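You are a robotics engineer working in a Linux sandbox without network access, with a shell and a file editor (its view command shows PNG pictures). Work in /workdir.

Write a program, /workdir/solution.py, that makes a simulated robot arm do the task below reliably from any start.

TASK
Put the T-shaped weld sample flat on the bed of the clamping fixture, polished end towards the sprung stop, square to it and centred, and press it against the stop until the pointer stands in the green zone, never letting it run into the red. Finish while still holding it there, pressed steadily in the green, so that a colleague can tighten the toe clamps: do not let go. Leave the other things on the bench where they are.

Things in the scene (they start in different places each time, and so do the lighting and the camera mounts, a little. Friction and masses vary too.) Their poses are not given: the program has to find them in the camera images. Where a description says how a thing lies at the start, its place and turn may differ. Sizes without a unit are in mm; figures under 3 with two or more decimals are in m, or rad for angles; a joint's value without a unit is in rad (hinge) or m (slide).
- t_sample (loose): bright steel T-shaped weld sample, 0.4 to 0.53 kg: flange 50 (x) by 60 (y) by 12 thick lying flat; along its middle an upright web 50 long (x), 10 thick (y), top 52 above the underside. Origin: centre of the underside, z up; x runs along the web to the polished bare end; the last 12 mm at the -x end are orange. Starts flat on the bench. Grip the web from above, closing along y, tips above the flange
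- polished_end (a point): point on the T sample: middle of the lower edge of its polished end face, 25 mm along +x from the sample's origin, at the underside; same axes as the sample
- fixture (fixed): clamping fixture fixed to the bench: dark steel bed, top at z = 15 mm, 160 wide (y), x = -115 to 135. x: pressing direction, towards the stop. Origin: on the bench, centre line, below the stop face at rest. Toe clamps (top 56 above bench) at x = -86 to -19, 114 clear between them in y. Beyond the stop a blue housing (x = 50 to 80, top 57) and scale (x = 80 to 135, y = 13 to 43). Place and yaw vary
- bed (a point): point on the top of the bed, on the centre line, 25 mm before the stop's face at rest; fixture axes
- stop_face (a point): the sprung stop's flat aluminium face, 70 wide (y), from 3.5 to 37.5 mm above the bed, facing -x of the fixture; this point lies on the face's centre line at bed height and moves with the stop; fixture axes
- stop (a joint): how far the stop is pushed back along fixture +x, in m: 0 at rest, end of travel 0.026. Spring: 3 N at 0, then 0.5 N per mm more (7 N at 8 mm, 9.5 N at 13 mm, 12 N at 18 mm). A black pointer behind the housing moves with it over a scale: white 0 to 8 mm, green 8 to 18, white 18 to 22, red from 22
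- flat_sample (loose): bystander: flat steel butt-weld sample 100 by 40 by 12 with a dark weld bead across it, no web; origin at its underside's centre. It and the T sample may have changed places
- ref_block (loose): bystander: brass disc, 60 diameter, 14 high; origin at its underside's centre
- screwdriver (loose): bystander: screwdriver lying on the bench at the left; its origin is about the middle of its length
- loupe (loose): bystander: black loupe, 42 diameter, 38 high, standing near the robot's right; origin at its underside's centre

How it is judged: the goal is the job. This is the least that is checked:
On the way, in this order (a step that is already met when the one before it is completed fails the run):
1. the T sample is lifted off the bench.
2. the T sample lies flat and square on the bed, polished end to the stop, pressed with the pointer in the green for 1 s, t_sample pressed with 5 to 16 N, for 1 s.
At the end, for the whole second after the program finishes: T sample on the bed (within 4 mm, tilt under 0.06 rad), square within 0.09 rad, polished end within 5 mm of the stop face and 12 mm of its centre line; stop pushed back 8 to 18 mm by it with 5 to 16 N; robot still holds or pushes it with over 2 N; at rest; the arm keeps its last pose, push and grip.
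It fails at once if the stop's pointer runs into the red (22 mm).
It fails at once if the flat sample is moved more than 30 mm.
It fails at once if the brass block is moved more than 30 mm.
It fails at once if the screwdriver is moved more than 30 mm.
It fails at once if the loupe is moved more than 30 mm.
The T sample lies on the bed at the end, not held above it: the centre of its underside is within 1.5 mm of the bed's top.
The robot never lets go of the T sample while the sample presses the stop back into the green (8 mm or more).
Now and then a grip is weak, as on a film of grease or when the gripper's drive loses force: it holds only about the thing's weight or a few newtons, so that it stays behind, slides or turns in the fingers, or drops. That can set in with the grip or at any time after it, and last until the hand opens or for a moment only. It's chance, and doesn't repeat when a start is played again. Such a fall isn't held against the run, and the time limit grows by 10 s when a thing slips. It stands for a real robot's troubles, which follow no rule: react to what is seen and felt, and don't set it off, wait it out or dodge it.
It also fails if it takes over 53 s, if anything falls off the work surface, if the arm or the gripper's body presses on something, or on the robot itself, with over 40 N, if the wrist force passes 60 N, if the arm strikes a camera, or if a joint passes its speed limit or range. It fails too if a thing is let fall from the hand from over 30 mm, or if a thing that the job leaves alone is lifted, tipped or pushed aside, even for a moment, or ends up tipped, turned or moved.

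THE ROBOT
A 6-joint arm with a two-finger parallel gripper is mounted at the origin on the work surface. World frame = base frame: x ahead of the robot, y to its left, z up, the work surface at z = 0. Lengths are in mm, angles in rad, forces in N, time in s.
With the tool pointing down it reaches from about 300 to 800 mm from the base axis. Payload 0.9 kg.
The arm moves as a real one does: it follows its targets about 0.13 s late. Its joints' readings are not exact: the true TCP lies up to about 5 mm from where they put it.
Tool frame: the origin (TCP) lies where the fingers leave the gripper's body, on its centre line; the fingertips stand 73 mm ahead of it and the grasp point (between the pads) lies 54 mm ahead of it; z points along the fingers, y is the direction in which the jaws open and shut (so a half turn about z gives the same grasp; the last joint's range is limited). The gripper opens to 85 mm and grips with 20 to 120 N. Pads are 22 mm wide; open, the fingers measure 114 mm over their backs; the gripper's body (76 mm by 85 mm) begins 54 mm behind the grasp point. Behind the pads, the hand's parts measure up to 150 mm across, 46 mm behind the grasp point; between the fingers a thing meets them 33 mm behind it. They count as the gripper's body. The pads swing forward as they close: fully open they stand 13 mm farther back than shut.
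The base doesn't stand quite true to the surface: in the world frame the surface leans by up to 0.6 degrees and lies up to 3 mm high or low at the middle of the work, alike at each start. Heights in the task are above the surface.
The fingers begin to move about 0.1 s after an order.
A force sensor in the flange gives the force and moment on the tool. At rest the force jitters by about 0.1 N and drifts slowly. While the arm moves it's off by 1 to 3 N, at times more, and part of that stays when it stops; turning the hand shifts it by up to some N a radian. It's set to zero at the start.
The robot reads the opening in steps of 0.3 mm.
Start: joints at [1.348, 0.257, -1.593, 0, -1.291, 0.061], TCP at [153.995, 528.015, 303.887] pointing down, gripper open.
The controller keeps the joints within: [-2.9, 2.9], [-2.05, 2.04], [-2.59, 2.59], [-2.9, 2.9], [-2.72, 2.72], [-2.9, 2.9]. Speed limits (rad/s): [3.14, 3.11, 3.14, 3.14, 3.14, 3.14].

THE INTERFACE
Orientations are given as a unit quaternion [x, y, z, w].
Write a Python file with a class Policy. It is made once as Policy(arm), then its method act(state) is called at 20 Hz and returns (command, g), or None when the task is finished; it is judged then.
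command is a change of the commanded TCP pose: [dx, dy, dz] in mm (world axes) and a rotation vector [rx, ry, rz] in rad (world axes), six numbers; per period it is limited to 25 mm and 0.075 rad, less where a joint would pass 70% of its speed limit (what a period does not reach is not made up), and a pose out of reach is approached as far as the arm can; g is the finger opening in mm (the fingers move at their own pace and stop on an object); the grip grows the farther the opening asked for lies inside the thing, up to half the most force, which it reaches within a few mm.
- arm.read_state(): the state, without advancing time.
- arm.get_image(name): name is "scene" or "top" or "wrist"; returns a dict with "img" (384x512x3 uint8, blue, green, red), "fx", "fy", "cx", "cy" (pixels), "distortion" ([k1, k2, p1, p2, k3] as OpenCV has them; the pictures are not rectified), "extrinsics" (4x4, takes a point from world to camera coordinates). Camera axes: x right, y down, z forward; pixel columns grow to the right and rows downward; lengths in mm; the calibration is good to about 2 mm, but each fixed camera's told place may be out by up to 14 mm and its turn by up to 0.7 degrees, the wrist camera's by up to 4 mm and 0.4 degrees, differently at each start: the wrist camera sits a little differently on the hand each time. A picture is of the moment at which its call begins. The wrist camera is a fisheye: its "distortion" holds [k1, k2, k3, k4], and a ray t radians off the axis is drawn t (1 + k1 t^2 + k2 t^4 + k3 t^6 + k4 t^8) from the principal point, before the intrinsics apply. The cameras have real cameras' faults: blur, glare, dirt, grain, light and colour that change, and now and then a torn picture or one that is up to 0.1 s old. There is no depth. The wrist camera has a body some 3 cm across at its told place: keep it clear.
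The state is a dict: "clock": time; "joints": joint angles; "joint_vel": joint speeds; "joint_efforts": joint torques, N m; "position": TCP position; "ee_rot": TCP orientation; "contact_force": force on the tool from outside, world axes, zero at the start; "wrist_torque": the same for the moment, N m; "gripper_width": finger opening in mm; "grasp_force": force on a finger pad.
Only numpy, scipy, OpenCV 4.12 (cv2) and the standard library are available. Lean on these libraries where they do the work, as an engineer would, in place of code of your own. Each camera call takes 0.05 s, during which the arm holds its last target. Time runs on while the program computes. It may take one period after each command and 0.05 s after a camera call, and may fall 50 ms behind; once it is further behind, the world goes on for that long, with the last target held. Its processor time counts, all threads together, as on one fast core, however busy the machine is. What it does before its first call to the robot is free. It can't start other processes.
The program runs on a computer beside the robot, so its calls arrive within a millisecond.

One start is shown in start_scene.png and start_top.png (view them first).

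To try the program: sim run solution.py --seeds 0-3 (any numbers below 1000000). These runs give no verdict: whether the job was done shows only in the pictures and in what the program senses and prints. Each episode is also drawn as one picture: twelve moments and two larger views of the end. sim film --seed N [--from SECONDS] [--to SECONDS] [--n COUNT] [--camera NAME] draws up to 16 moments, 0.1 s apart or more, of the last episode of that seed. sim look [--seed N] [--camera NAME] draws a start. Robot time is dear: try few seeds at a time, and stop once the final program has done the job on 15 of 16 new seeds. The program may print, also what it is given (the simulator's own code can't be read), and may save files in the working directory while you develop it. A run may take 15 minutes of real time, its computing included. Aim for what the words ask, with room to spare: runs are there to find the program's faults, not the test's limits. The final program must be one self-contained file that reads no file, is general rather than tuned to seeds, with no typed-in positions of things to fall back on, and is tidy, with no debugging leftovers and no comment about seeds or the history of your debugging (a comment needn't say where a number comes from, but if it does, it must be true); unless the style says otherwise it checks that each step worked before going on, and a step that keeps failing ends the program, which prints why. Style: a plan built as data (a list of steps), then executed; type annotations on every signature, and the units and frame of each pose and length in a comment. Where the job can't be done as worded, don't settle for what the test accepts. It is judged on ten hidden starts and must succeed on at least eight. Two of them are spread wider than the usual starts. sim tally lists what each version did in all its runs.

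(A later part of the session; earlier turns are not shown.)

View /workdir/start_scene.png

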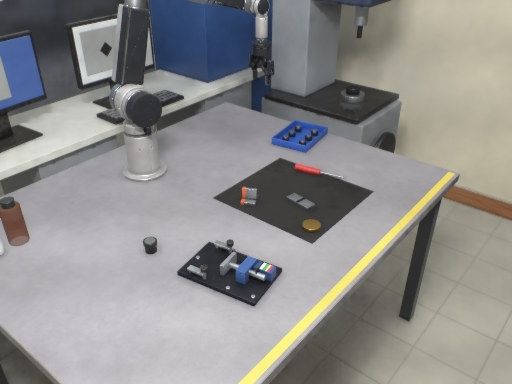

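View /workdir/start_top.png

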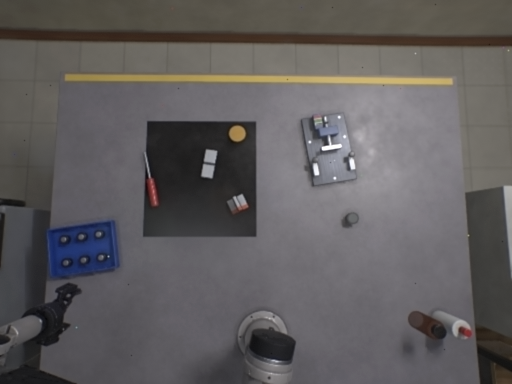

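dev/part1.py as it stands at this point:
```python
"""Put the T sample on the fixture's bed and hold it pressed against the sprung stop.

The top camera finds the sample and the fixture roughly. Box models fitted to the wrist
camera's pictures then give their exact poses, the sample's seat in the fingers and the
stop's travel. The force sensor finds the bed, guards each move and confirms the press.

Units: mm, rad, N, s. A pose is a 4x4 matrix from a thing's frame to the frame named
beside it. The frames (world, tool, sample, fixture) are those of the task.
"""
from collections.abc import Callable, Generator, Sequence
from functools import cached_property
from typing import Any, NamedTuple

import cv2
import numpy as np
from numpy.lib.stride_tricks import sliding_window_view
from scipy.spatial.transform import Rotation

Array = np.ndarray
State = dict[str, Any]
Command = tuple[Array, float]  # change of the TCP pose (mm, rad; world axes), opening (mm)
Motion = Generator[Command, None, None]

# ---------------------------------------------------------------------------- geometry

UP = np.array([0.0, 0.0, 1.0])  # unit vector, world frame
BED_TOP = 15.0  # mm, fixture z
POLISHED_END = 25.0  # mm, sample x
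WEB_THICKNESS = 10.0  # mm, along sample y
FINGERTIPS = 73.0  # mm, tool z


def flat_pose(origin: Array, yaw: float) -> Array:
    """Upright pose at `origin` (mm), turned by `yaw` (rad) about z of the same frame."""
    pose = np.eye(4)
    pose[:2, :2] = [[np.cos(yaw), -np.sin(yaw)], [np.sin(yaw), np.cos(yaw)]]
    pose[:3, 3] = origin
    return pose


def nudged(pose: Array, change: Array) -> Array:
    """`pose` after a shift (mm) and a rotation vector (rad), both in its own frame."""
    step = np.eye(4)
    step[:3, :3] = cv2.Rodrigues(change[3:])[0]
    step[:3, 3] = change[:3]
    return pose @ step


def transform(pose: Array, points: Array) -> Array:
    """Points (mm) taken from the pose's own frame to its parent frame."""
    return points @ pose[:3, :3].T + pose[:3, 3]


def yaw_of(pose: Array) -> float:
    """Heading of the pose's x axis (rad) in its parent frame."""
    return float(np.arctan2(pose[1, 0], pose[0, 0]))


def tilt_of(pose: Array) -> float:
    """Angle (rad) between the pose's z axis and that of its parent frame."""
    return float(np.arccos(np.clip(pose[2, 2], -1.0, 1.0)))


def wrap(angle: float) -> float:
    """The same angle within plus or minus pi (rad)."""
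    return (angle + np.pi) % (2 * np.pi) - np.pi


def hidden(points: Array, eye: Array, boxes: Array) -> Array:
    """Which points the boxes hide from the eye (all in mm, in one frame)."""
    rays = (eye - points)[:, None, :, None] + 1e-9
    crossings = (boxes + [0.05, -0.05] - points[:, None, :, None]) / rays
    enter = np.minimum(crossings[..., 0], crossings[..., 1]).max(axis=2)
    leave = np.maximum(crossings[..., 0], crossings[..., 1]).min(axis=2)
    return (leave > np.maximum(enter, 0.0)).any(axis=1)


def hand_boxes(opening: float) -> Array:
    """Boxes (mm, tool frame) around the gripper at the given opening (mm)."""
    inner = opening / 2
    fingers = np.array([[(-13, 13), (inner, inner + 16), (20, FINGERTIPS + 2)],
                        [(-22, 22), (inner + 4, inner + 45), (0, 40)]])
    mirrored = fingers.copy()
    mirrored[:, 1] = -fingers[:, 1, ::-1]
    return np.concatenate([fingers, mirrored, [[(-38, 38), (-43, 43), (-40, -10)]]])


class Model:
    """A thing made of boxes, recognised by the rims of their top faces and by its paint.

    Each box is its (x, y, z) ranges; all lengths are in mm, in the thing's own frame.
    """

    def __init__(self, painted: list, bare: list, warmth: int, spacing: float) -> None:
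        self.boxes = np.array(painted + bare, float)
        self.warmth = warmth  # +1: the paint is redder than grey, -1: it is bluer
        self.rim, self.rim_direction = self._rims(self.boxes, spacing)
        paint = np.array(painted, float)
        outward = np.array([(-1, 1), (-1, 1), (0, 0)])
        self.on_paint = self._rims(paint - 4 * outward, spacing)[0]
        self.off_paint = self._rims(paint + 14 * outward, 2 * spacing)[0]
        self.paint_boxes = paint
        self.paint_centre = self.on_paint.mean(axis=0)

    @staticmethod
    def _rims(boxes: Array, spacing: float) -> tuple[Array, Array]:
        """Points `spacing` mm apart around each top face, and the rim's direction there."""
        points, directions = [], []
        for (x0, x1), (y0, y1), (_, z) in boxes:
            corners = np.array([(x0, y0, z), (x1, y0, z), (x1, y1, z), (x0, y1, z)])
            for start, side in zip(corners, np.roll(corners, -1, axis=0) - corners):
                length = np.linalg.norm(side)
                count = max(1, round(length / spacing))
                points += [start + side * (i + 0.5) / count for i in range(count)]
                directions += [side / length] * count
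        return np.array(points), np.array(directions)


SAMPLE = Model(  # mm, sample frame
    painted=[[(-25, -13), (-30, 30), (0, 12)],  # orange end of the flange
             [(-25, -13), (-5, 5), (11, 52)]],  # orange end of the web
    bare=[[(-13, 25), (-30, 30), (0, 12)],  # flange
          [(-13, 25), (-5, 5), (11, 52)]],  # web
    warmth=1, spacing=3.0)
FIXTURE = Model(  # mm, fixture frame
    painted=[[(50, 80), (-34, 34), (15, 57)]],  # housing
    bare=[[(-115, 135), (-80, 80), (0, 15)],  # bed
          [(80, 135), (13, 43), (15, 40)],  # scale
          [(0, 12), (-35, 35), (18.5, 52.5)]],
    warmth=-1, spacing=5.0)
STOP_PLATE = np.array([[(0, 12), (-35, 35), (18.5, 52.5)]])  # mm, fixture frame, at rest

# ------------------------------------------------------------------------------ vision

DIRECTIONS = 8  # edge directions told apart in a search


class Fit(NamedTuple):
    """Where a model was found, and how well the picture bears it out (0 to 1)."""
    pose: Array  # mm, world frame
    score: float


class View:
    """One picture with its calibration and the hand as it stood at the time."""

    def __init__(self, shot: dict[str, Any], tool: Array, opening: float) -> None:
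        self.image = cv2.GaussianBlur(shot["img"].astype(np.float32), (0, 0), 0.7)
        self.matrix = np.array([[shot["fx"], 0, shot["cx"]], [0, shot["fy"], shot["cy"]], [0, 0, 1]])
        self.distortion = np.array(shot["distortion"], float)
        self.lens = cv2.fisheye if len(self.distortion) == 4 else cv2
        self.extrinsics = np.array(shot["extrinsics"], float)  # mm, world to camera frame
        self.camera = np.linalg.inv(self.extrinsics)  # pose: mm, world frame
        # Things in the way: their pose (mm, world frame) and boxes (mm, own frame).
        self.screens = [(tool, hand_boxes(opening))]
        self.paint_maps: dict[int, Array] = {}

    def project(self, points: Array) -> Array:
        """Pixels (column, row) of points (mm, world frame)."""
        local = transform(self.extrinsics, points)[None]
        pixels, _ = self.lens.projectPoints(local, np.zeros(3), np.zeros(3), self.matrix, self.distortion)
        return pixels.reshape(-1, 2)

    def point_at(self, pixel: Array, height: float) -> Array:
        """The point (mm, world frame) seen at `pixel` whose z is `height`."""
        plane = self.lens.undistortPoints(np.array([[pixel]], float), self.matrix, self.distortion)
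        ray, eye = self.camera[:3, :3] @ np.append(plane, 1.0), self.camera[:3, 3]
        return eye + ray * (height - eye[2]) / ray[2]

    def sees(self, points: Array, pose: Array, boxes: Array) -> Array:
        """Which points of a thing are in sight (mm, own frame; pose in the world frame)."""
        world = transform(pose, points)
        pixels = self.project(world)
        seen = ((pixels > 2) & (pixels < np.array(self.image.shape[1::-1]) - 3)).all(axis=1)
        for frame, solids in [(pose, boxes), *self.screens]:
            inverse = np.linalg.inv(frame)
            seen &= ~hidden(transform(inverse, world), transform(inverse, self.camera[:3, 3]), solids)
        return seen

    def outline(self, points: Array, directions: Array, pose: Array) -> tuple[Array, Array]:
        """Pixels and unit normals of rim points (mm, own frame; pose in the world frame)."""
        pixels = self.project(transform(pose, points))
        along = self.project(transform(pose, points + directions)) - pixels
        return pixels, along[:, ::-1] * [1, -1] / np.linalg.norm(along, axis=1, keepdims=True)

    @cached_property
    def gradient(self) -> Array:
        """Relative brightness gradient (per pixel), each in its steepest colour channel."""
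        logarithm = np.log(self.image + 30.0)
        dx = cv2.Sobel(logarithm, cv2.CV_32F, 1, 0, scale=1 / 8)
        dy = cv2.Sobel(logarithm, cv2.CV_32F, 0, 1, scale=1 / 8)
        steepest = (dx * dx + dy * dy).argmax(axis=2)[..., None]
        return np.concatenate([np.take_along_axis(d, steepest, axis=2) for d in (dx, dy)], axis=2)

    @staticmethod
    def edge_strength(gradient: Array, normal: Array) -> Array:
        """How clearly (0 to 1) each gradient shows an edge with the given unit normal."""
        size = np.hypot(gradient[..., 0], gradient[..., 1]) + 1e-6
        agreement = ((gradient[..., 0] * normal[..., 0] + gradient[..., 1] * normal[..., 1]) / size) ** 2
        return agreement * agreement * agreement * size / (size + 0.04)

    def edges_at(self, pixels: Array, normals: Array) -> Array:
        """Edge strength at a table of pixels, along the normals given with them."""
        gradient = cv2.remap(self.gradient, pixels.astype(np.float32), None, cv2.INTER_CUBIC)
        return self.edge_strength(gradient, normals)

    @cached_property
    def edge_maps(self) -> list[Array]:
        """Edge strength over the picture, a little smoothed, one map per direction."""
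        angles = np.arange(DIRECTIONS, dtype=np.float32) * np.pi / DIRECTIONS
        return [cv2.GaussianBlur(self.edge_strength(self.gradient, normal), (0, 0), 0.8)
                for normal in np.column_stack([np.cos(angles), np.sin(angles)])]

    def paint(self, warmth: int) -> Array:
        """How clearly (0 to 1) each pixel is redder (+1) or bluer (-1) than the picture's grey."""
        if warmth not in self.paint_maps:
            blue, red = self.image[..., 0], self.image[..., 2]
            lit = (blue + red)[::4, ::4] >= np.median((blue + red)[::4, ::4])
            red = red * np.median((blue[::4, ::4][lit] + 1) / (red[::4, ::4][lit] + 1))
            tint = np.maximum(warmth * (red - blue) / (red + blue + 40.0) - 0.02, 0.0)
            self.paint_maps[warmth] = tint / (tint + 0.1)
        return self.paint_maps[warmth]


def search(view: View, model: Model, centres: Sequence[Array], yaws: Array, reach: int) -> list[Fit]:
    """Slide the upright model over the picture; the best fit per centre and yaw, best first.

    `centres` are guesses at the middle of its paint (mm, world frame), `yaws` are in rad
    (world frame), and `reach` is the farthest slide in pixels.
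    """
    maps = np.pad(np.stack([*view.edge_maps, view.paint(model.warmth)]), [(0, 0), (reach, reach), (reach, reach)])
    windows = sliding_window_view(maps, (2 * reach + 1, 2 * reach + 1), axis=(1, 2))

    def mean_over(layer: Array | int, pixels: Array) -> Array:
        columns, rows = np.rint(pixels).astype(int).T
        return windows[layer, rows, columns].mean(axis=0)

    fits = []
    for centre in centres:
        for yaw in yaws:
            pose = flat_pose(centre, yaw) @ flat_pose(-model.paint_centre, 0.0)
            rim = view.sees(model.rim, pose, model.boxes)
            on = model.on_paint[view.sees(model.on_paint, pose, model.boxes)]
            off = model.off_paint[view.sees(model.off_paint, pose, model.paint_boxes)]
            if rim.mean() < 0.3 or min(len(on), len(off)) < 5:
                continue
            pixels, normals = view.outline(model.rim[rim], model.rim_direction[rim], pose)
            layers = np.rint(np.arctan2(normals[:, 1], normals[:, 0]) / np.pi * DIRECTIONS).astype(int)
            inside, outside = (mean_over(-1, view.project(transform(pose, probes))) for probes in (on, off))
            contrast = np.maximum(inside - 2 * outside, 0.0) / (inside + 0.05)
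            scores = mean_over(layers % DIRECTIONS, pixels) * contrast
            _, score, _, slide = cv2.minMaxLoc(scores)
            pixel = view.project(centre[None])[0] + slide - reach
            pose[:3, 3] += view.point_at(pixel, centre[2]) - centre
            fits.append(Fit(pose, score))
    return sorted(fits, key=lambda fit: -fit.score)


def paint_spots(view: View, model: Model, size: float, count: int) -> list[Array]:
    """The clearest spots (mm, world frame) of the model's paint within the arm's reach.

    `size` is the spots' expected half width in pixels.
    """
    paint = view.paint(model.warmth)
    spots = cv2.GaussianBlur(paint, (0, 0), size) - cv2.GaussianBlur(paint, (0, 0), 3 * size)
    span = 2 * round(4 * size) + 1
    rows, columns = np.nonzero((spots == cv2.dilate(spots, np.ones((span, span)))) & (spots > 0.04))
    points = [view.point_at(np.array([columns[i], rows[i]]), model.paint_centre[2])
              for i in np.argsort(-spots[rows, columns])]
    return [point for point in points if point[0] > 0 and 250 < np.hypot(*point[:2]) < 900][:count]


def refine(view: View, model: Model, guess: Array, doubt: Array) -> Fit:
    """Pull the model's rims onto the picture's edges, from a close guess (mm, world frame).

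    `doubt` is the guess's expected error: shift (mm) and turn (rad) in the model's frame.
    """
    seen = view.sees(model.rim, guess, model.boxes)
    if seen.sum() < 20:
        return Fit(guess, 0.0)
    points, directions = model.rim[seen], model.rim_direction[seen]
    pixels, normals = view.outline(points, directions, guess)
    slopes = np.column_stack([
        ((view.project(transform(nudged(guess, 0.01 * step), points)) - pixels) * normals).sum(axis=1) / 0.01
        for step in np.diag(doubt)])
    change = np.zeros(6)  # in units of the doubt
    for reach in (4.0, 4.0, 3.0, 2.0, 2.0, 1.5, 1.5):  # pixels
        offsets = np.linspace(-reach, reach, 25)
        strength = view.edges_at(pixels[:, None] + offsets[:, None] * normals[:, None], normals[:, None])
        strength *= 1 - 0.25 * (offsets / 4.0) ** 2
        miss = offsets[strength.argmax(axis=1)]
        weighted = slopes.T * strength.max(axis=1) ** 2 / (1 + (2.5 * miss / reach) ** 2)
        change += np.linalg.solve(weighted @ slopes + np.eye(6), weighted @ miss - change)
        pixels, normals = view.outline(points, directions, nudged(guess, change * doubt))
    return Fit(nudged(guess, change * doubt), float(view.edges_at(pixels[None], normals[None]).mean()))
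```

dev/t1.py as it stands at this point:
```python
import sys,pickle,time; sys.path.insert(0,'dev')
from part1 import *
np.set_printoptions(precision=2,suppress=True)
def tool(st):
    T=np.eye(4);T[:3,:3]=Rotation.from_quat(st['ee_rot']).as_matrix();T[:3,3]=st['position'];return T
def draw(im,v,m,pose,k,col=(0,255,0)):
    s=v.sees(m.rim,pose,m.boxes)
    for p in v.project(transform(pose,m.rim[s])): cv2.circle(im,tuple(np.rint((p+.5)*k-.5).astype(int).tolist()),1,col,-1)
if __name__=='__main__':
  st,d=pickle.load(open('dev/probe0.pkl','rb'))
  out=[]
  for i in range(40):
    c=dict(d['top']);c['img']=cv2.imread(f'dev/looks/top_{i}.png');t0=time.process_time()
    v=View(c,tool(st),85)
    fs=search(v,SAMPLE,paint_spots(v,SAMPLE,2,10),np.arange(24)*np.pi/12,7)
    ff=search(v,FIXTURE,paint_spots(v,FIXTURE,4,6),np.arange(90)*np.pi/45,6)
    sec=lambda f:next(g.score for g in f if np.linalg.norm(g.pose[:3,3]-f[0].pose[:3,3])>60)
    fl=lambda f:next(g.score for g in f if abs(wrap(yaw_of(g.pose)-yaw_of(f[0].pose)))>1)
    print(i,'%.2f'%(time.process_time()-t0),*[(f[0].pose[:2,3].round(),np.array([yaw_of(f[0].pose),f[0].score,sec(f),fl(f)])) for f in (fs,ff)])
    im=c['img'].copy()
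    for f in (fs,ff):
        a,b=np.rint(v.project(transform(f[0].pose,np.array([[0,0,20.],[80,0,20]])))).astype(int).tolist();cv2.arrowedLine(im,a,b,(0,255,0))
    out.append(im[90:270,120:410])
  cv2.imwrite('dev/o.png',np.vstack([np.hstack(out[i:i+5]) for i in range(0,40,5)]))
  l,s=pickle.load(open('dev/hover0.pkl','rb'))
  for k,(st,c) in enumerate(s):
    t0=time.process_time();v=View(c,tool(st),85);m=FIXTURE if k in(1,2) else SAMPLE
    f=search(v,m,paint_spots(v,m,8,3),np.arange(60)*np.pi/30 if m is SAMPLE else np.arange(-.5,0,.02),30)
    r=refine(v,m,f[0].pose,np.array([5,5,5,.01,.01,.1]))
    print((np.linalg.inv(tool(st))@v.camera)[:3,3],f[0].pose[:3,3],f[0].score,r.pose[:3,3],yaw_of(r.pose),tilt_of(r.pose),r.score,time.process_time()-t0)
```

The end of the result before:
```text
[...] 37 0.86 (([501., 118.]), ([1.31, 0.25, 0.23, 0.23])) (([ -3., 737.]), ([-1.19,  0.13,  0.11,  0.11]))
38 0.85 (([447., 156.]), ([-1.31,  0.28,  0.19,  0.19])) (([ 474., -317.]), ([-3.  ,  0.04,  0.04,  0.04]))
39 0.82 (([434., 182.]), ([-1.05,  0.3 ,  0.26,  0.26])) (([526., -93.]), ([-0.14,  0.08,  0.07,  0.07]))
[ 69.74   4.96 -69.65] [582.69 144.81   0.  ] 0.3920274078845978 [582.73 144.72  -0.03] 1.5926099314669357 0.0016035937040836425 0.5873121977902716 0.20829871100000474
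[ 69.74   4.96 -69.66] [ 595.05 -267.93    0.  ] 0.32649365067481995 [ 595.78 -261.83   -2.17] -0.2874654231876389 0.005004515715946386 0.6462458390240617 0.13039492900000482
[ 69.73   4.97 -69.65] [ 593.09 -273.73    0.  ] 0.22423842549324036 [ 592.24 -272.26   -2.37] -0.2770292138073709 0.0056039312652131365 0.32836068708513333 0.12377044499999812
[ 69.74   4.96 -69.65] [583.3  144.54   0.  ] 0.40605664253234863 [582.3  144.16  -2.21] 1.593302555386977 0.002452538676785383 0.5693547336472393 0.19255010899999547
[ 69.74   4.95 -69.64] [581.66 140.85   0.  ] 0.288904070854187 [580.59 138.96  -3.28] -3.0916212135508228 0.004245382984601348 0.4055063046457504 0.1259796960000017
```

```bash
cd /workdir; python3 - <<'E'
s=open('dev/part1.py').read()
s=s.replace("paint + 14 * outward","paint + RING * outward").replace("UP = np","import os\nRING=float(os.environ.get('RING',10));KO=float(os.environ.get('KO',2));PW=float(os.environ.get('PW',.5))\nUP = np",1)
s=s.replace("contrast = np.maximum(inside - 2 * outside, 0.0) / (inside + 0.05)","contrast = np.maximum(inside - KO * outside, 0.0) ** PW")
s=s.replace("off = model.off_paint[view.sees(model.off_paint, pose, model.paint_boxes)]","""beyond = 2 * model.off_paint - transform(np.linalg.inv(pose), view.camera[:3, 3])
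            off = model.off_paint[view.sees(beyond, pose, model.paint_boxes)]""")
s=s.replace("self.paint_boxes = paint\n","self.paint_boxes = paint + 0.6*RING*outward\n")
s=s.replace("painted=[[(50, 80), (-34, 34), (15, 57)]],  # housing","painted=[[(50, 80), (-34, 34), (15, 57)],  # housing\n             [(80, 93), (13, 43), (15, 40)]],")
s=s.replace("[(80, 135), (13, 43)","[(93, 135), (13, 43)")
open('dev/part1.py','w').write(s)
E
cat > dev/t2.py <<'E'
from t1 import *
GT=[(592,146),(634,224),(543,299),(697,112),(551,181),(495,14),(431,126),(638,113),(542,226),(431,181),(584,319),(537,125),(560,285),(646,119),(591,202),(434,93),(485,241),(421,226),(513,92),(447,197),(494,164),(494,180),(471,168),(579,107),(650,141),(542,225),(420,121),(515,201),(563,114),(535,120),(381,225),(582,86),(453,185),(578,183),(476,148),(483,11),(518,182),(501,114),(447,156),(434,182)]
st,d=pickle.load(open('dev/probe0.pkl','rb'));A=[];B=[];C=[]
for i in range(40):
    c=dict(d['top']);c['img']=cv2.imread(f'dev/looks/top_{i}.png');v=View(c,tool(st),85)
    fs=search(v,SAMPLE,paint_spots(v,SAMPLE,2,10),np.arange(24)*np.pi/12,5)
    ff=search(v,FIXTURE,paint_spots(v,FIXTURE,4,6),np.arange(90)*np.pi/45,6)
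    ok=lambda f:np.linalg.norm(f.pose[:2,3]-GT[i])<70
    A.append(max([f.score for f in fs if ok(f)]+[0])/max(f.score for f in fs if not ok(f)))
    g=[f for f in fs if ok(f)];C.append(np.linalg.norm(g[0].pose[:2,3]-GT[i]) if g else 99)
    ok=lambda f:450<f.pose[0,3]<720 and -350<f.pose[1,3]<0 and abs(yaw_of(f.pose))<.5
    B.append(max([f.score for f in ff if ok(f)]+[0])/max(f.score for f in ff if not ok(f)))
print(RING,KO,PW,np.sort(A)[:6],np.argsort(A)[:3],np.sort(C)[-4:],np.sort(B)[:6])
E
export OMP_NUM_THREADS=1
for p in "10 1 .5" "10 2 .5" "14 2 .5" "10 2 1"; do set -- $p; RING=$1 KO=$2 PW=$3 python3 dev/t2.py & done; wait
for p in "10 1 1" "14 1.5 1" "14 3 .5" "10 1.5 .75"; do set -- $p; RING=$1 KO=$2 PW=$3 python3 dev/t2.py & done; wait
```

```text
10.0 2.0 1.0 [0.47 0.51 0.6  0.62 0.72 0.74] [ 0 31  4] [6.84 8.   9.38 9.92] [0.   0.2  0.32 0.36 0.44 0.56]
10.0 2.0 0.5 [0.75 0.87 0.9  0.94 0.99 1.01] [ 0 31  4] [6.84 8.   8.25 9.92] [0.   0.42 0.67 0.69 0.71 0.97]
10.0 1.0 0.5 [0.92 1.1  1.17 1.21 1.25 1.28] [ 0  5 12] [8.02 8.13 8.2  8.25] [0.9  1.05 1.08 1.28 1.3  1.3 ]
14.0 2.0 0.5 [1.26 1.45 1.46 1.5  1.5  1.6 ] [ 0  5 12] [ 8.25  9.43 11.33 11.58] [0.47 0.86 0.87 0.9  1.08 1.15]
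10.0 1.5 0.75 [0.73 0.96 1.18 1.23 1.26 1.26] [0 5 3] [6.84 8.   8.25 9.92] [0.5  0.63 0.84 0.86 0.89 1.14]
10.0 1.0 1.0 [0.73 1.01 1.25 1.3  1.33 1.38] [0 5 3] [8.   8.13 8.25 9.92] [0.58 0.68 0.83 1.06 1.06 1.07]
14.0 1.5 1.0 [1.07 1.62 1.69 1.74 1.83 1.84] [ 0 12  3] [8.   8.15 8.25 8.73] [0.49 0.6  0.94 1.   1.03 1.05]
14.0 3.0 0.5 [1.2  1.27 1.38 1.39 1.4  1.49] [ 0 12 29] [8.   8.13 8.15 8.25] [0. 0. 0. 0. 0. 0.]
```

```bash
cd /workdir; python3 - <<'E'
import re
s=open('dev/part1.py').read()
s=re.sub(r"import os\nRING=.*\n","",s)
a=s.index("class Model:"); b=s.index("# ------------------------------------------------------------------------------ vision")
s=s[:a]+'''def top_rims(boxes: Array, spacing: float) -> tuple[Array, Array]:
    """Points `spacing` mm apart around each box's top, and the rim's direction (boxes' frame)."""
    points, directions = [], []
    for (x0, x1), (y0, y1), (_, z) in boxes:
        corners = np.array([(x0, y0, z), (x1, y0, z), (x1, y1, z), (x0, y1, z)])
        for start, side in zip(corners, np.roll(corners, -1, axis=0) - corners):
            length = np.linalg.norm(side)
            count = max(1, round(length / spacing))
            points += [start + side * (i + 0.5) / count for i in range(count)]
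            directions += [side / length] * count
    return np.array(points), np.array(directions)


class Model:
    """A thing made of boxes, recognised by the rims of their tops and by its paint.

    Each box is its (x, y, z) ranges; all lengths are in mm, in the thing's own frame.
    """

    def __init__(self, painted: list, bare: list, warmth: int, isolation: float, spacing: float) -> None:
        self.boxes = np.array(painted + bare, float)
        self.warmth = warmth  # +1: the paint is redder than grey, -1: it is bluer
        self.isolation = isolation  # how much that colour beside the paint counts against a fit
        self.rim, self.rim_direction = top_rims(self.boxes, spacing)
        paint, outward = np.array(painted, float), np.array([(-1, 1), (-1, 1), (0, 0)])
        self.on_paint = top_rims(paint - 4 * outward, spacing)[0]
        self.off_paint = top_rims(paint + 14 * outward, 2 * spacing)[0]
        self.paint_boxes = paint + 8 * outward
        self.paint_centre = self.on_paint.mean(axis=0)


SAMPLE = Model(  # mm, sample frame
    painted=[[(-25, -13), (-30, 30), (0, 12)],  # orange end of the flange
             [(-25, -13), (-5, 5), (11, 52)]],  # orange end of the web
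    bare=[[(-13, 25), (-30, 30), (0, 12)],  # flange
          [(-13, 25), (-5, 5), (11, 52)]],  # web
    warmth=1, isolation=2.0, spacing=3.0)
HOUSING = [(50, 80), (-34, 34), (15, 57)]  # mm, fixture frame
STOP = [(0, 12), (-35, 35), (18.5, 52.5)]  # mm, fixture frame, at rest
FIXTURE = Model(  # mm, fixture frame
    painted=[HOUSING,
             [(80, 93), (13, 43), (15, 40)]],  # blue foot of the scale
    bare=[STOP,
          [(-115, 135), (-80, 80), (0, 15)],  # bed
          [(93, 135), (13, 43), (15, 40)]],  # scale
    warmth=-1, isolation=0.3, spacing=5.0)

'''+s[b:]
s=s.replace("np.maximum(inside - KO * outside, 0.0) ** PW","np.sqrt(np.maximum(inside - model.isolation * outside, 0.0))")
s+='''

def locate(view: View, model: Model, centres: Sequence[Array], yaws: Array, reach: int) -> Fit:
    """Search for an upright thing (arguments as for `search`) and refine the best finds."""
    fits = []
    for rough in search(view, model, centres, yaws, reach)[:4]:
        fine = refine(view, model, refine(view, model, rough.pose, UPRIGHT_DOUBT).pose, UPRIGHT_DOUBT)
        fits.append((fine.score * np.sqrt(rough.score), fine))
    return max(fits, key=lambda fit: fit[0])[1] if fits else Fit(np.eye(4), 0.0)


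def track_held(view: View, expected: Array) -> Fit:
    """Find the sample between the fingers, near its expected pose (mm, world frame)."""
    starts = [(0, 0, 0), (3, 0, 0), (-3, 0, 0), (0, 3, 0), (0, -3, 0), (0, 0, -5)]  # mm, sample frame
    fits = [refine(view, SAMPLE, expected @ flat_pose(np.array(start), 0.0), HELD_DOUBT) for start in starts]
    return refine(view, SAMPLE, max(fits, key=lambda fit: fit.score).pose, HELD_DOUBT)


def slide_box(view: View, fixture: Array, box: list, shifts: Array) -> tuple[float, float]:
    """Of `shifts` (mm, fixture x), the one that best fits the box's crosswise edges, and its score.

    `box` is in mm in the fixture frame, the pose `fixture` in mm in the world frame.
    """
    ends, (y0, y1), heights = box
    points = np.array([(x, y, z) for x in ends for z in heights for y in np.linspace(y0 + 2, y1 - 2, 24)])
    points = points[view.sees(points, fixture @ flat_pose(shifts.mean() * AHEAD, 0.0), np.array([box]))]
    if len(points) < 20:
        return 0.0, 0.0
    outlines = [view.outline(points + shift * AHEAD, np.cross(UP, AHEAD), fixture) for shift in shifts]
    scores = view.edges_at(*map(np.array, zip(*outlines))).mean(axis=1)
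    return float(shifts[scores.argmax()]), float(scores.max())


def track_stop(view: View, fixture: Array) -> Fit:
    """The fixture's pose (mm, world frame) moved on by the stop's travel towards the housing."""
    stop, stop_score = slide_box(view, fixture, STOP, np.arange(-3.0, 27.0, 0.2))
    housing, housing_score = slide_box(view, fixture, HOUSING, np.arange(-3.0, 3.0, 0.2))
    return Fit(fixture @ flat_pose((stop - housing) * AHEAD, 0.0), min(stop_score, housing_score))
'''
s=s.replace("UP = np.array([0.0, 0.0, 1.0])  # unit vector, world frame","AHEAD = np.array([1.0, 0.0, 0.0])  # unit x of any frame\nUP = np.array([0.0, 0.0, 1.0])  # unit z of any frame")
s=s.replace("in a search\n","""in a search
# Expected error of a guess: shift (mm) and turn (rad) in the thing's own frame.
UPRIGHT_DOUBT = np.array([5.0, 5.0, 5.0, 0.003, 0.003, 0.1])
HELD_DOUBT = np.array([3.0, 3.0, 3.0, 0.005, 0.05, 0.02])
""",1)
open('dev/part1.py','w').write(s)
E
cat > dev/part2.py <<'E'


# ----------------------------------------------------------------------------- the arm

PERIOD = 0.05  # s between commands
SETTLE = 0.3  # s for the arm to catch up with its target
TRAVEL_SPEED = 380.0  # mm/s
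TURN_SPEED = 1.25  # rad/s
WRIST_RANGE = 2.83  # rad, the part of the last joint's range that is used
OPEN = 48.0  # mm between the pads: room around the web, yet clear of its neighbours
SHUT = 0.0  # mm, asks for the full grip
GOOD_FIT = 0.3  # least score of a fit that is believed


class StepFailed(Exception):
    """A step did not have the effect it should."""


class Robot:
    """Moves and senses with the tool pointing down. Each motion yields one command a period."""

    def __init__(self, arm: Any) -> None:
        self.arm = arm
        self.state: State = arm.read_state()
        self.opening = float(self.state["gripper_width"])  # mm, as commanded

    @property
    def tool(self) -> Array:
        """Pose of the TCP (mm, world frame)."""
        pose = flat_pose(self.state["position"], 0.0)
        pose[:3, :3] = Rotation.from_quat(self.state["ee_rot"]).as_matrix()
        return pose

    @property
    def position(self) -> Array:
        """Position of the TCP (mm, world frame)."""
        return np.array(self.state["position"])

    @property
    def force(self) -> Array:
        """Force on the tool, with the sensor's offset (N, world axes)."""
        return np.array(self.state["contact_force"])

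    @property
    def grips_web(self) -> bool:
        """Whether the shut fingers stand a web's thickness apart."""
        return self.opening == SHUT and abs(self.state["gripper_width"] - WEB_THICKNESS) < 3.0

    def view(self, camera: str) -> View:
        """A new picture from the named camera."""
        return View(self.arm.get_image(camera), self.tool, self.state["gripper_width"])

    def turn_towards(self, yaw: float, place: Array) -> float:
        """The turn (rad) nearest to `yaw` that the last joint allows at `place` (mm; world frame)."""
        swing = wrap(np.arctan2(place[1], place[0]) - np.arctan2(self.position[1], self.position[0]))
        unturned = self.state["joints"][5] + swing
        wanted = wrap(unturned - (yaw - yaw_of(self.tool)))
        return float(unturned - np.clip(wanted, -WRIST_RANGE, WRIST_RANGE))

    def command(self, shift: Array, turn: float = 0.0) -> Command:
        """One period's shift (mm, world axes) and turn (rad, about world z)."""
        return np.concatenate([shift, turn * UP]), self.opening

    def rest(self, seconds: float) -> Generator[Command, None, Array]:
        """Stand still; returns the mean force meanwhile (N, world axes)."""
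        forces = []
        for _ in range(round(seconds / PERIOD)):
            yield self.command(np.zeros(3))
            forces.append(self.force)
        return np.mean(forces, axis=0)

    def move(self, shift: Array, turn: float = 0.0, speed: float = TRAVEL_SPEED,
             watch: Callable[[], None] | None = None) -> Motion:
        """Shift (mm, world axes; `speed` in mm/s) and turn (rad) smoothly, then settle.

        `watch` is called every period and may raise StepFailed.
        """
        periods = int(max(np.linalg.norm(shift) / speed, abs(turn) / TURN_SPEED) / PERIOD) + 1
        profile = np.convolve(np.ones(periods), np.hanning(min(periods, 6) + 6)[1:-1])
        for share in np.append(profile / profile.sum(), np.zeros(round(SETTLE / PERIOD))):
            yield self.command(share * shift, share * turn)
            if watch:
                watch()

    def bump_guard(self, limit: float) -> Callable[[], None]:
        """A watch that fails once the force has changed by `limit` (N) from now."""
        before = self.force

        def watch() -> None:
            if np.linalg.norm(self.force - before) > limit:
                raise StepFailed("the hand met something in its way")
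        return watch

    def touch_down(self, free: Array, depth: float, speed: float) -> Motion:
        """Sink up to `depth` (mm) at `speed` (mm/s) until the force rises above `free` (N)."""
        for _ in range(int(depth / (speed * PERIOD))):
            yield self.command(-speed * PERIOD * UP)
            if self.force[2] - free[2] > 3.5:
                yield from self.rest(0.15)
                if (yield from self.rest(0.15))[2] - free[2] > 3.0:
                    return
        raise StepFailed("nothing was felt under the sample")

    def set_fingers(self, opening: float) -> Motion:
        """Order an opening (mm) and wait until the fingers have stopped."""
        self.opening = opening
        yield from self.rest(0.25)
        for _ in range(15):
            before = self.state["gripper_width"]
            yield from self.rest(0.15)
            if abs(self.state["gripper_width"] - before) < 0.4:
                return

    def observe(self, what: str, find: Callable[[View], Fit]) -> Generator[Command, None, Array]:
        """A pose (mm, world frame) on which two of the wrist camera's pictures agree."""
        poses: list[Array] = []
        for _ in range(5):
            fit = find(self.view("wrist"))
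            yield self.command(np.zeros(3))
            if fit.score < GOOD_FIT:
                continue
            for pose in poses:
                difference = np.linalg.inv(pose) @ fit.pose
                shift, turn = difference[:3, 3], Rotation.from_matrix(difference[:3, :3]).as_rotvec()
                if np.linalg.norm(shift) < 2.0 and np.linalg.norm(turn) < 0.03:
                    return nudged(pose, np.concatenate([shift, turn]) / 2)
            poses.append(fit.pose)
        raise StepFailed(f"the wrist camera cannot make out {what}")


# ----------------------------------------------------------------------------- the job

LOOK_HEIGHT = 180.0  # mm, world z of the TCP when looking at the sample
GRIP_HEIGHT = FINGERTIPS + 22.0  # mm, sample z of the TCP: the tips clear the flange and welds
CARRY_HEIGHT = 78.0  # mm, world z of the sample's underside: over the toe clamps
LANDING = np.array([-POLISHED_END - 12.0, 0.0, BED_TOP])  # mm, fixture frame: short of the stop
GREEN_MIDDLE = 13.0  # mm of stop travel, fixture x
GREEN_MARGIN = 2.5  # mm of stop travel accepted on either side of the middle
PRESS_SPEED = 12.0  # mm/s
BED_LOAD = 6.0  # N that the bed bears while the sample slides: a little over its weight
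MOST_FAILURES = 4  # of any one step


class Step(NamedTuple):
    """One entry of the plan."""
    name: str
    action: Callable[[], Motion]  # does the step and checks it; raises StepFailed
    recovery: Callable[[], Motion]  # run after a failure
    resume: str  # the step to go on from after the recovery


class Job:
    """The steps of the task, and what is known of the scene."""

    def __init__(self, robot: Robot) -> None:
        self.robot = robot
        self.start = robot.tool  # pose of the TCP out of the top camera's way: mm, world frame
        self.fixture = np.eye(4)  # pose: mm, world frame; set by the survey
        self.fixture_measured = False  # whether the wrist camera has refined that pose
        self.sample = np.eye(4)  # pose when last seen: mm, world frame; set by the survey
        self.seat = np.eye(4)  # pose of the gripped sample: mm, tool frame; set by the grip
        self.free_force = np.zeros(3)  # N, world axes: reading with the sample just above the bed

    def plan(self) -> list[Step]:
        """The task as a list of steps."""
        return [
            Step("survey", self.survey, self.stand_clear, "survey"),
            Step("sight sample", self.sight_sample, self.stand_clear, "survey"),
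            Step("grip", self.grip, self.let_go, "sight sample"),
            Step("lift", self.lift, self.set_down, "sight sample"),
            Step("carry", self.carry, self.set_down, "sight sample"),
            Step("sight fixture", self.sight_fixture, self.look_from_higher, "sight fixture"),
            Step("lay on bed", self.lay_on_bed, self.set_down, "sight sample"),
            Step("press", self.press, self.back_off, "sight sample"),
            Step("hold", self.hold, self.back_off, "sight sample"),
        ]

    # What is known, and checks of it

    @property
    def held(self) -> Array:
        """Pose of the gripped sample (mm, world frame), if it has not slipped."""
        return self.robot.tool @ self.seat

    def on_fixture(self, pose: Array) -> Array:
        """A pose (mm) taken from the world frame to the fixture frame."""
        return np.linalg.inv(self.fixture) @ pose

    def between_clamps(self) -> bool:
        """Whether the gripped sample is already near its landing place and roughly square."""
        pose = self.on_fixture(self.held)
        return bool(self.fixture_measured and np.linalg.norm(pose[:2, 3] - LANDING[:2]) < 15.0
                    and abs(yaw_of(pose)) < 0.2)

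    def check_fingers(self) -> None:
        """Fail unless the web is between the fingers."""
        if not self.robot.grips_web:
            raise StepFailed("the web is not between the fingers")

    def check_seat(self) -> Motion:
        """Fail unless the sample still sits in the fingers as it was gripped."""
        self.check_fingers()
        self.sample = yield from self.robot.observe(
            "the sample in its seat", lambda view: track_held(view, self.held))
        slip = np.linalg.inv(self.held) @ self.sample  # mm, sample frame
        distance = np.linalg.norm(slip[:3, 3])
        if distance > 3.0 or tilt_of(slip) > 0.04:
            raise StepFailed(f"the sample slipped by {distance:.1f} mm and {tilt_of(slip):.2f} rad")

    def read_stop(self) -> Generator[Command, None, float]:
        """The stop's travel (mm, fixture x) as the wrist camera sees it."""
        pose = yield from self.robot.observe("the stop", lambda view: track_stop(view, self.fixture))
        return float(self.on_fixture(pose)[0, 3])

    def end_advance(self) -> float:
        """Where the polished end is if the sample has not slipped (mm, fixture x)."""
        return float(self.on_fixture(self.held)[0, 3]) + POLISHED_END

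    # Motions that several steps share

    def hover(self, height: float) -> Motion:
        """Bring the TCP over the sample at `height` (mm, world z), jaws across its web.

        Where the last joint's range leaves the jaws askew, shutting them swivels the sample.
        """
        place = np.append(self.sample[:2, 3], height)  # mm, world frame
        yield from self.robot.move(place - self.robot.position,
                                   self.robot.turn_towards(yaw_of(self.sample), place))

    def bring_over_bed(self, height: float, speed: float, watch: Callable[[], None]) -> Motion:
        """Square the sample over its landing place, at `height` (mm, world z) and `speed` (mm/s)."""
        place = np.append(transform(self.fixture, LANDING)[:2], height)  # mm, world frame
        yaw = yaw_of(self.robot.tool) + yaw_of(self.fixture) - yaw_of(self.held)
        turn = self.robot.turn_towards(yaw, place)
        goal = transform(flat_pose(place, turn), self.robot.position - self.held[:3, 3])
        yield from self.robot.move(goal - self.robot.position, turn, speed, watch)

    def slide(self, distance: float) -> Motion:
        """Slide the sample `distance` (mm, fixture x), keeping it lightly on the bed."""
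        forward = self.fixture[:3, 0]
        periods = int(abs(distance) / (PRESS_SPEED * PERIOD)) + 1
        for advance in [distance / periods] * periods + [0.0] * round(SETTLE / PERIOD):
            load = self.robot.force - self.free_force
            if advance > 0 and -load @ forward > 25.0:
                raise StepFailed("the sample meets more force than the spring gives")
            rise = np.clip(0.004 * (load[2] - BED_LOAD), -0.05, 0.1)  # mm, world z
            yield self.robot.command(advance * forward + rise * UP)

    # Steps

    def survey(self) -> Motion:
        """Find the sample and the fixture roughly, from above."""
        view = self.robot.view("top")
        samples = search(view, SAMPLE, paint_spots(view, SAMPLE, 2.0, 10), np.radians(range(0, 360, 15)), 5)
        if not samples or samples[0].score < 0.08:
            raise StepFailed("the top camera does not show the sample")
        self.sample = samples[0].pose
        if not self.fixture_measured:
            fixtures = search(view, FIXTURE, paint_spots(view, FIXTURE, 4.0, 6), np.radians(range(0, 360, 4)), 6)
            if not fixtures or fixtures[0].score < 0.12:
                raise StepFailed("the top camera does not show the fixture")
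            self.fixture = fixtures[0].pose
        yield from self.robot.rest(PERIOD)

    def sight_sample(self) -> Motion:
        """Measure the sample's pose from straight above it."""
        def find(view: View) -> Fit:
            spots = paint_spots(view, SAMPLE, 8.0, 3)
            on_bed = [view.point_at(view.project(spot[None])[0], spot[2] + BED_TOP) for spot in spots
                      if np.linalg.norm(spot - self.fixture[:3, 3]) < 170.0]
            return locate(view, SAMPLE, spots + on_bed, np.radians(range(0, 360, 6)), 40)

        self.robot.opening = OPEN
        for _ in range(3):
            yield from self.hover(LOOK_HEIGHT)
            guess, self.sample = self.sample, (yield from self.robot.observe("the sample", find))
            error = np.linalg.inv(guess) @ self.sample  # mm, sample frame
            if np.linalg.norm(error[:2, 3]) < 35.0 and abs(yaw_of(error)) < 0.5:
                return
        raise StepFailed("the sample shows in a different place at each look")

    def grip(self) -> Motion:
        """Grip the web from above, the wrist camera over the polished end."""
        robot = self.robot
        yield from self.hover(self.sample[2, 3] + GRIP_HEIGHT + 40.0)
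        yield from robot.move(-40.0 * UP, speed=60.0, watch=robot.bump_guard(10.0))
        yield from robot.set_fingers(SHUT)
        self.check_fingers()
        centred = flat_pose(np.append(robot.position[:2], self.sample[2, 3]), yaw_of(robot.tool))
        self.sample = yield from robot.observe("the sample in the fingers", lambda view: track_held(view, centred))
        self.seat = np.linalg.inv(robot.tool) @ self.sample

    def lift(self) -> Motion:
        """Lift the sample, a little at first, and see that it comes along."""
        yield from self.robot.move(10.0 * UP, speed=60.0)
        yield from self.check_seat()
        if not self.between_clamps():
            yield from self.robot.move((CARRY_HEIGHT - self.held[2, 3]) * UP, speed=160.0)
            yield from self.check_seat()

    def carry(self) -> Motion:
        """Carry the sample to above the bed."""
        yield from self.bring_over_bed(self.held[2, 3], 280.0, self.check_fingers)

    def sight_fixture(self) -> Motion:
        """Measure the fixture's pose from above it."""
        if self.fixture_measured:
            return
        centres = [transform(self.fixture, FIXTURE.paint_centre) + dz * UP for dz in (-6.0, 0.0, 6.0)]
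        yaws = yaw_of(self.fixture) + np.linspace(-0.14, 0.14, 13)
        pose = yield from self.robot.observe("the fixture", lambda view: locate(view, FIXTURE, centres, yaws, 60))
        self.fixture, self.fixture_measured = flat_pose(pose[:3, 3], yaw_of(pose)), True

    def lay_on_bed(self) -> Motion:
        """Lower the sample between the toe clamps until the bed bears it."""
        robot = self.robot
        yield from self.bring_over_bed(self.held[2, 3], 150.0, self.check_fingers)
        yield from self.check_seat()
        yield from self.bring_over_bed(self.fixture[2, 3] + BED_TOP + 6.0, 70.0, robot.bump_guard(10.0))
        yield from self.check_seat()
        self.free_force = yield from robot.rest(0.15)
        yield from robot.touch_down(self.free_force, 14.0, 5.0)
        yield from self.check_seat()

    def press(self) -> Motion:
        """Press the stop back to the middle of the green, measuring its travel on the way."""
        yield from self.slide(GREEN_MIDDLE - 3.0 - self.end_advance())
        for _ in range(3):
            yield from self.check_seat()
            travel = yield from self.read_stop()
            if abs(travel - self.end_advance()) > 4.0:
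                raise StepFailed(f"the stop, at {travel:.1f} mm, has not moved with the hand")
            if abs(travel - GREEN_MIDDLE) < 1.0:
                return
            yield from self.slide(GREEN_MIDDLE - travel)
        raise StepFailed("the stop does not settle in the middle of the green")

    def hold(self) -> Motion:
        """Hold still, then confirm that the sample is flat, square, centred and pressed."""
        yield from self.robot.rest(1.0)
        yield from self.check_seat()
        pose = self.on_fixture(self.sample)
        if tilt_of(pose) > 0.05 or abs(yaw_of(pose)) > 0.05 or abs(pose[1, 3]) > 6.0:
            raise StepFailed("the sample does not lie flat, square and centred")
        travel = yield from self.read_stop()
        push = (self.free_force - (yield from self.robot.rest(0.1))) @ self.fixture[:3, 0]
        if abs(travel - GREEN_MIDDLE) > GREEN_MARGIN or push < 4.0:
            raise StepFailed(f"the stop stands at {travel:.1f} mm, pushed with {push:.1f} N")
        print(f"Holding the sample against the stop: {travel:.1f} mm, {push:.1f} N.")

    # Recoveries

    def stand_clear(self) -> Motion:
        """Go back to where the arm started, out of the top camera's way."""
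        robot, place = self.robot, self.start[:3, 3]
        yield from robot.move(place - robot.position, robot.turn_towards(yaw_of(self.start), place))

    def look_from_higher(self) -> Motion:
        """Give the wrist camera a wider view, with the glare elsewhere."""
        yield from self.robot.move(25.0 * UP, speed=150.0)

    def let_go(self) -> Motion:
        """Open the fingers around the resting sample and rise clear of it."""
        robot = self.robot
        yield from robot.set_fingers(OPEN)
        yield from robot.move((LOOK_HEIGHT - robot.position[2]) * UP, speed=200.0)
        self.sample = flat_pose(robot.position - LOOK_HEIGHT * UP, yaw_of(robot.tool))

    def set_down(self) -> Motion:
        """Put down a sample that is still in the fingers, to grip it anew."""
        robot = self.robot
        yield from robot.rest(SETTLE)
        if robot.grips_web:
            yield from robot.touch_down(robot.force, self.held[2, 3] + 15.0, 20.0)
        yield from self.let_go()

    def back_off(self) -> Motion:
        """Let the stop return to rest, and only then let go."""
        yield from self.slide(LANDING[0] + POLISHED_END - self.end_advance())
        yield from self.let_go()


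def execute(plan: list[Step]) -> Motion:
    """Run the steps in order, recovering from failures until one step has failed too often."""
    names = [step.name for step in plan]
    failures = dict.fromkeys(names, 0)
    index = 0
    while index < len(plan):
        step = plan[index]
        try:
            yield from step.action()
            index += 1
            continue
        except StepFailed as failure:
            print(f"Step '{step.name}' failed: {failure}.")
        failures[step.name] += 1
        if failures[step.name] == MOST_FAILURES:
            print(f"Giving up: '{step.name}' has failed {MOST_FAILURES} times.")
            return
        try:
            yield from step.recovery()
        except StepFailed as failure:
            print(f"Giving up: no recovery from '{step.name}', as {failure}.")
            return
        index = names.index(step.resume)


class Policy:
    """Hands the plan's commands to the controller, one each period."""

    def __init__(self, arm: Any) -> None:
        cv2.setNumThreads(1)
        self.robot = Robot(arm)
        self.commands = execute(Job(self.robot).plan())

    def act(self, state: State) -> Command | None:
        """The next command, or None once the plan has ended."""
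        self.robot.state = state
        return next(self.commands, None)
E
cat dev/part1.py dev/part2.py > solution.py
cat > dev/logtail.py <<'E'

import pickle, time, os
np.set_printoptions(precision=2,suppress=True,linewidth=200)
LOG={'st':[],'shots':[]};CUR={'n':''}
_obs=Robot.observe
def _view(self,cam):
    c=self.arm.get_image(cam); j=CUR['job']
    LOG['shots'].append(dict(step=CUR['n'],cam=cam,c=c,st=self.state,tool=self.tool,fixture=j.fixture.copy(),seat=j.seat.copy(),sample=j.sample.copy()))
    return View(c,self.tool,self.state['gripper_width'])
Robot.view=_view
def obs(self,what,find,*a,**k):
    sc=[]
    def f(v):
        r=find(v); LOG['shots'][-1].update(what=what,pose=r.pose,score=r.score); sc.append(round(r.score,2)); return r
    try: p=yield from _obs(self,what,f,*a,**k)
    except StepFailed: print('   obs fail',what,sc); raise
    j=CUR['job']
    q=np.linalg.inv(j.held)@p if 'seat' in what else j.on_fixture(p) if what in('the stop','the fixture') else np.linalg.inv(j.sample)@p
    LOG.setdefault('txt',[]).append(f"{self.state['clock']:.2f} {CUR['n']}: {what} {sc} {q[:3,3]} mrad {np.rint(1000*Rotation.from_matrix(q[:3,:3]).as_rotvec())} F {self.force-j.free_force} w {self.state['gripper_width']:.1f} g {self.state['grasp_force']:.0f}")
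    return p
Robot.observe=obs
_plan=Job.plan
def plan(self):
    CUR['job']=self
    def w(n,a):
        def g():
            CUR['n']=n; yield from a()
        return g
    return [s._replace(action=w(s.name,s.action),recovery=w('R:'+s.name,s.recovery)) for s in _plan(self)]
Job.plan=plan
_act=Policy.act
def act(self,st):
    r=_act(self,st); LOG['st'].append((CUR['n'],st,r))
    if 'f' not in CUR: CUR['f']='dev/logs/%d.pkl'%(int(abs(LOG['shots'][0]['c']['extrinsics'][:3,3]).sum()*1000)%100000); print(CUR['f'])
    if r is None or len(LOG['st'])%100==0: pickle.dump(LOG,open(CUR['f'],'wb'))
    if r is None:
        j=CUR['job'];q=j.on_fixture(j.sample);print('end',q[:3,3],np.rint(1000*Rotation.from_matrix(q[:3,:3]).as_rotvec()),'Fz %.1f'%(j.robot.force-j.free_force)[2])
    return r
Policy.act=act
E
mkdir -p dev/logs; cat > dev/go.sh <<'E'
cd /workdir; cat solution.py dev/logtail.py $2 > dev/logged.py; sim run dev/logged.py --seeds $1
E
sed -i 's/^from part1 import/sys.path.insert(0,".")\nfrom solution import/' dev/t1.py; sed -i 's/RING,KO,PW,//' dev/t2.py
cat > dev/t3.py <<'E'
from t1 import *
l,s=pickle.load(open('dev/hover0.pkl','rb'))
for k,(st,c) in enumerate(s):
    t0=time.process_time();v=View(c,tool(st),85)
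    if k in(1,2):
        F=flat_pose([610,-250,0],-.25);r=locate(v,FIXTURE,[transform(F,FIXTURE.paint_centre)+dz*UP for dz in(-6,0,6)],-.25+np.linspace(-.14,.14,13),60)
    else: r=locate(v,SAMPLE,paint_spots(v,SAMPLE,8,3),np.radians(range(0,360,6)),40)
    print(r.pose[:3,3],yaw_of(r.pose),r.score,time.process_time()-t0)
E
python3 dev/t3.py; python3 dev/t2.py
```

```text
[582.7  144.73  -0.06] 1.5928613206686963 0.5865827920190939 0.2724794410000001
[ 595.84 -261.53   -2.15] -0.2881857427898747 0.6338974361538965 0.19817479100000002
[ 595.44 -261.56   -3.28] -0.285252782970255 0.6466044821780312 0.17317920300000011
[582.2  144.17  -2.38] 1.593276539119065 0.5675430317646979 0.24527676899999995
[584.76 143.44  -1.56] 1.5940550716611748 0.6104410932779345 0.15806594099999982
[1.25 1.45 1.46 1.5  1.5  1.6 ] [ 0  5 12] [ 8.02  8.25 11.33 11.58] [0.97 1.09 1.24 1.26 1.28 1.39]
```

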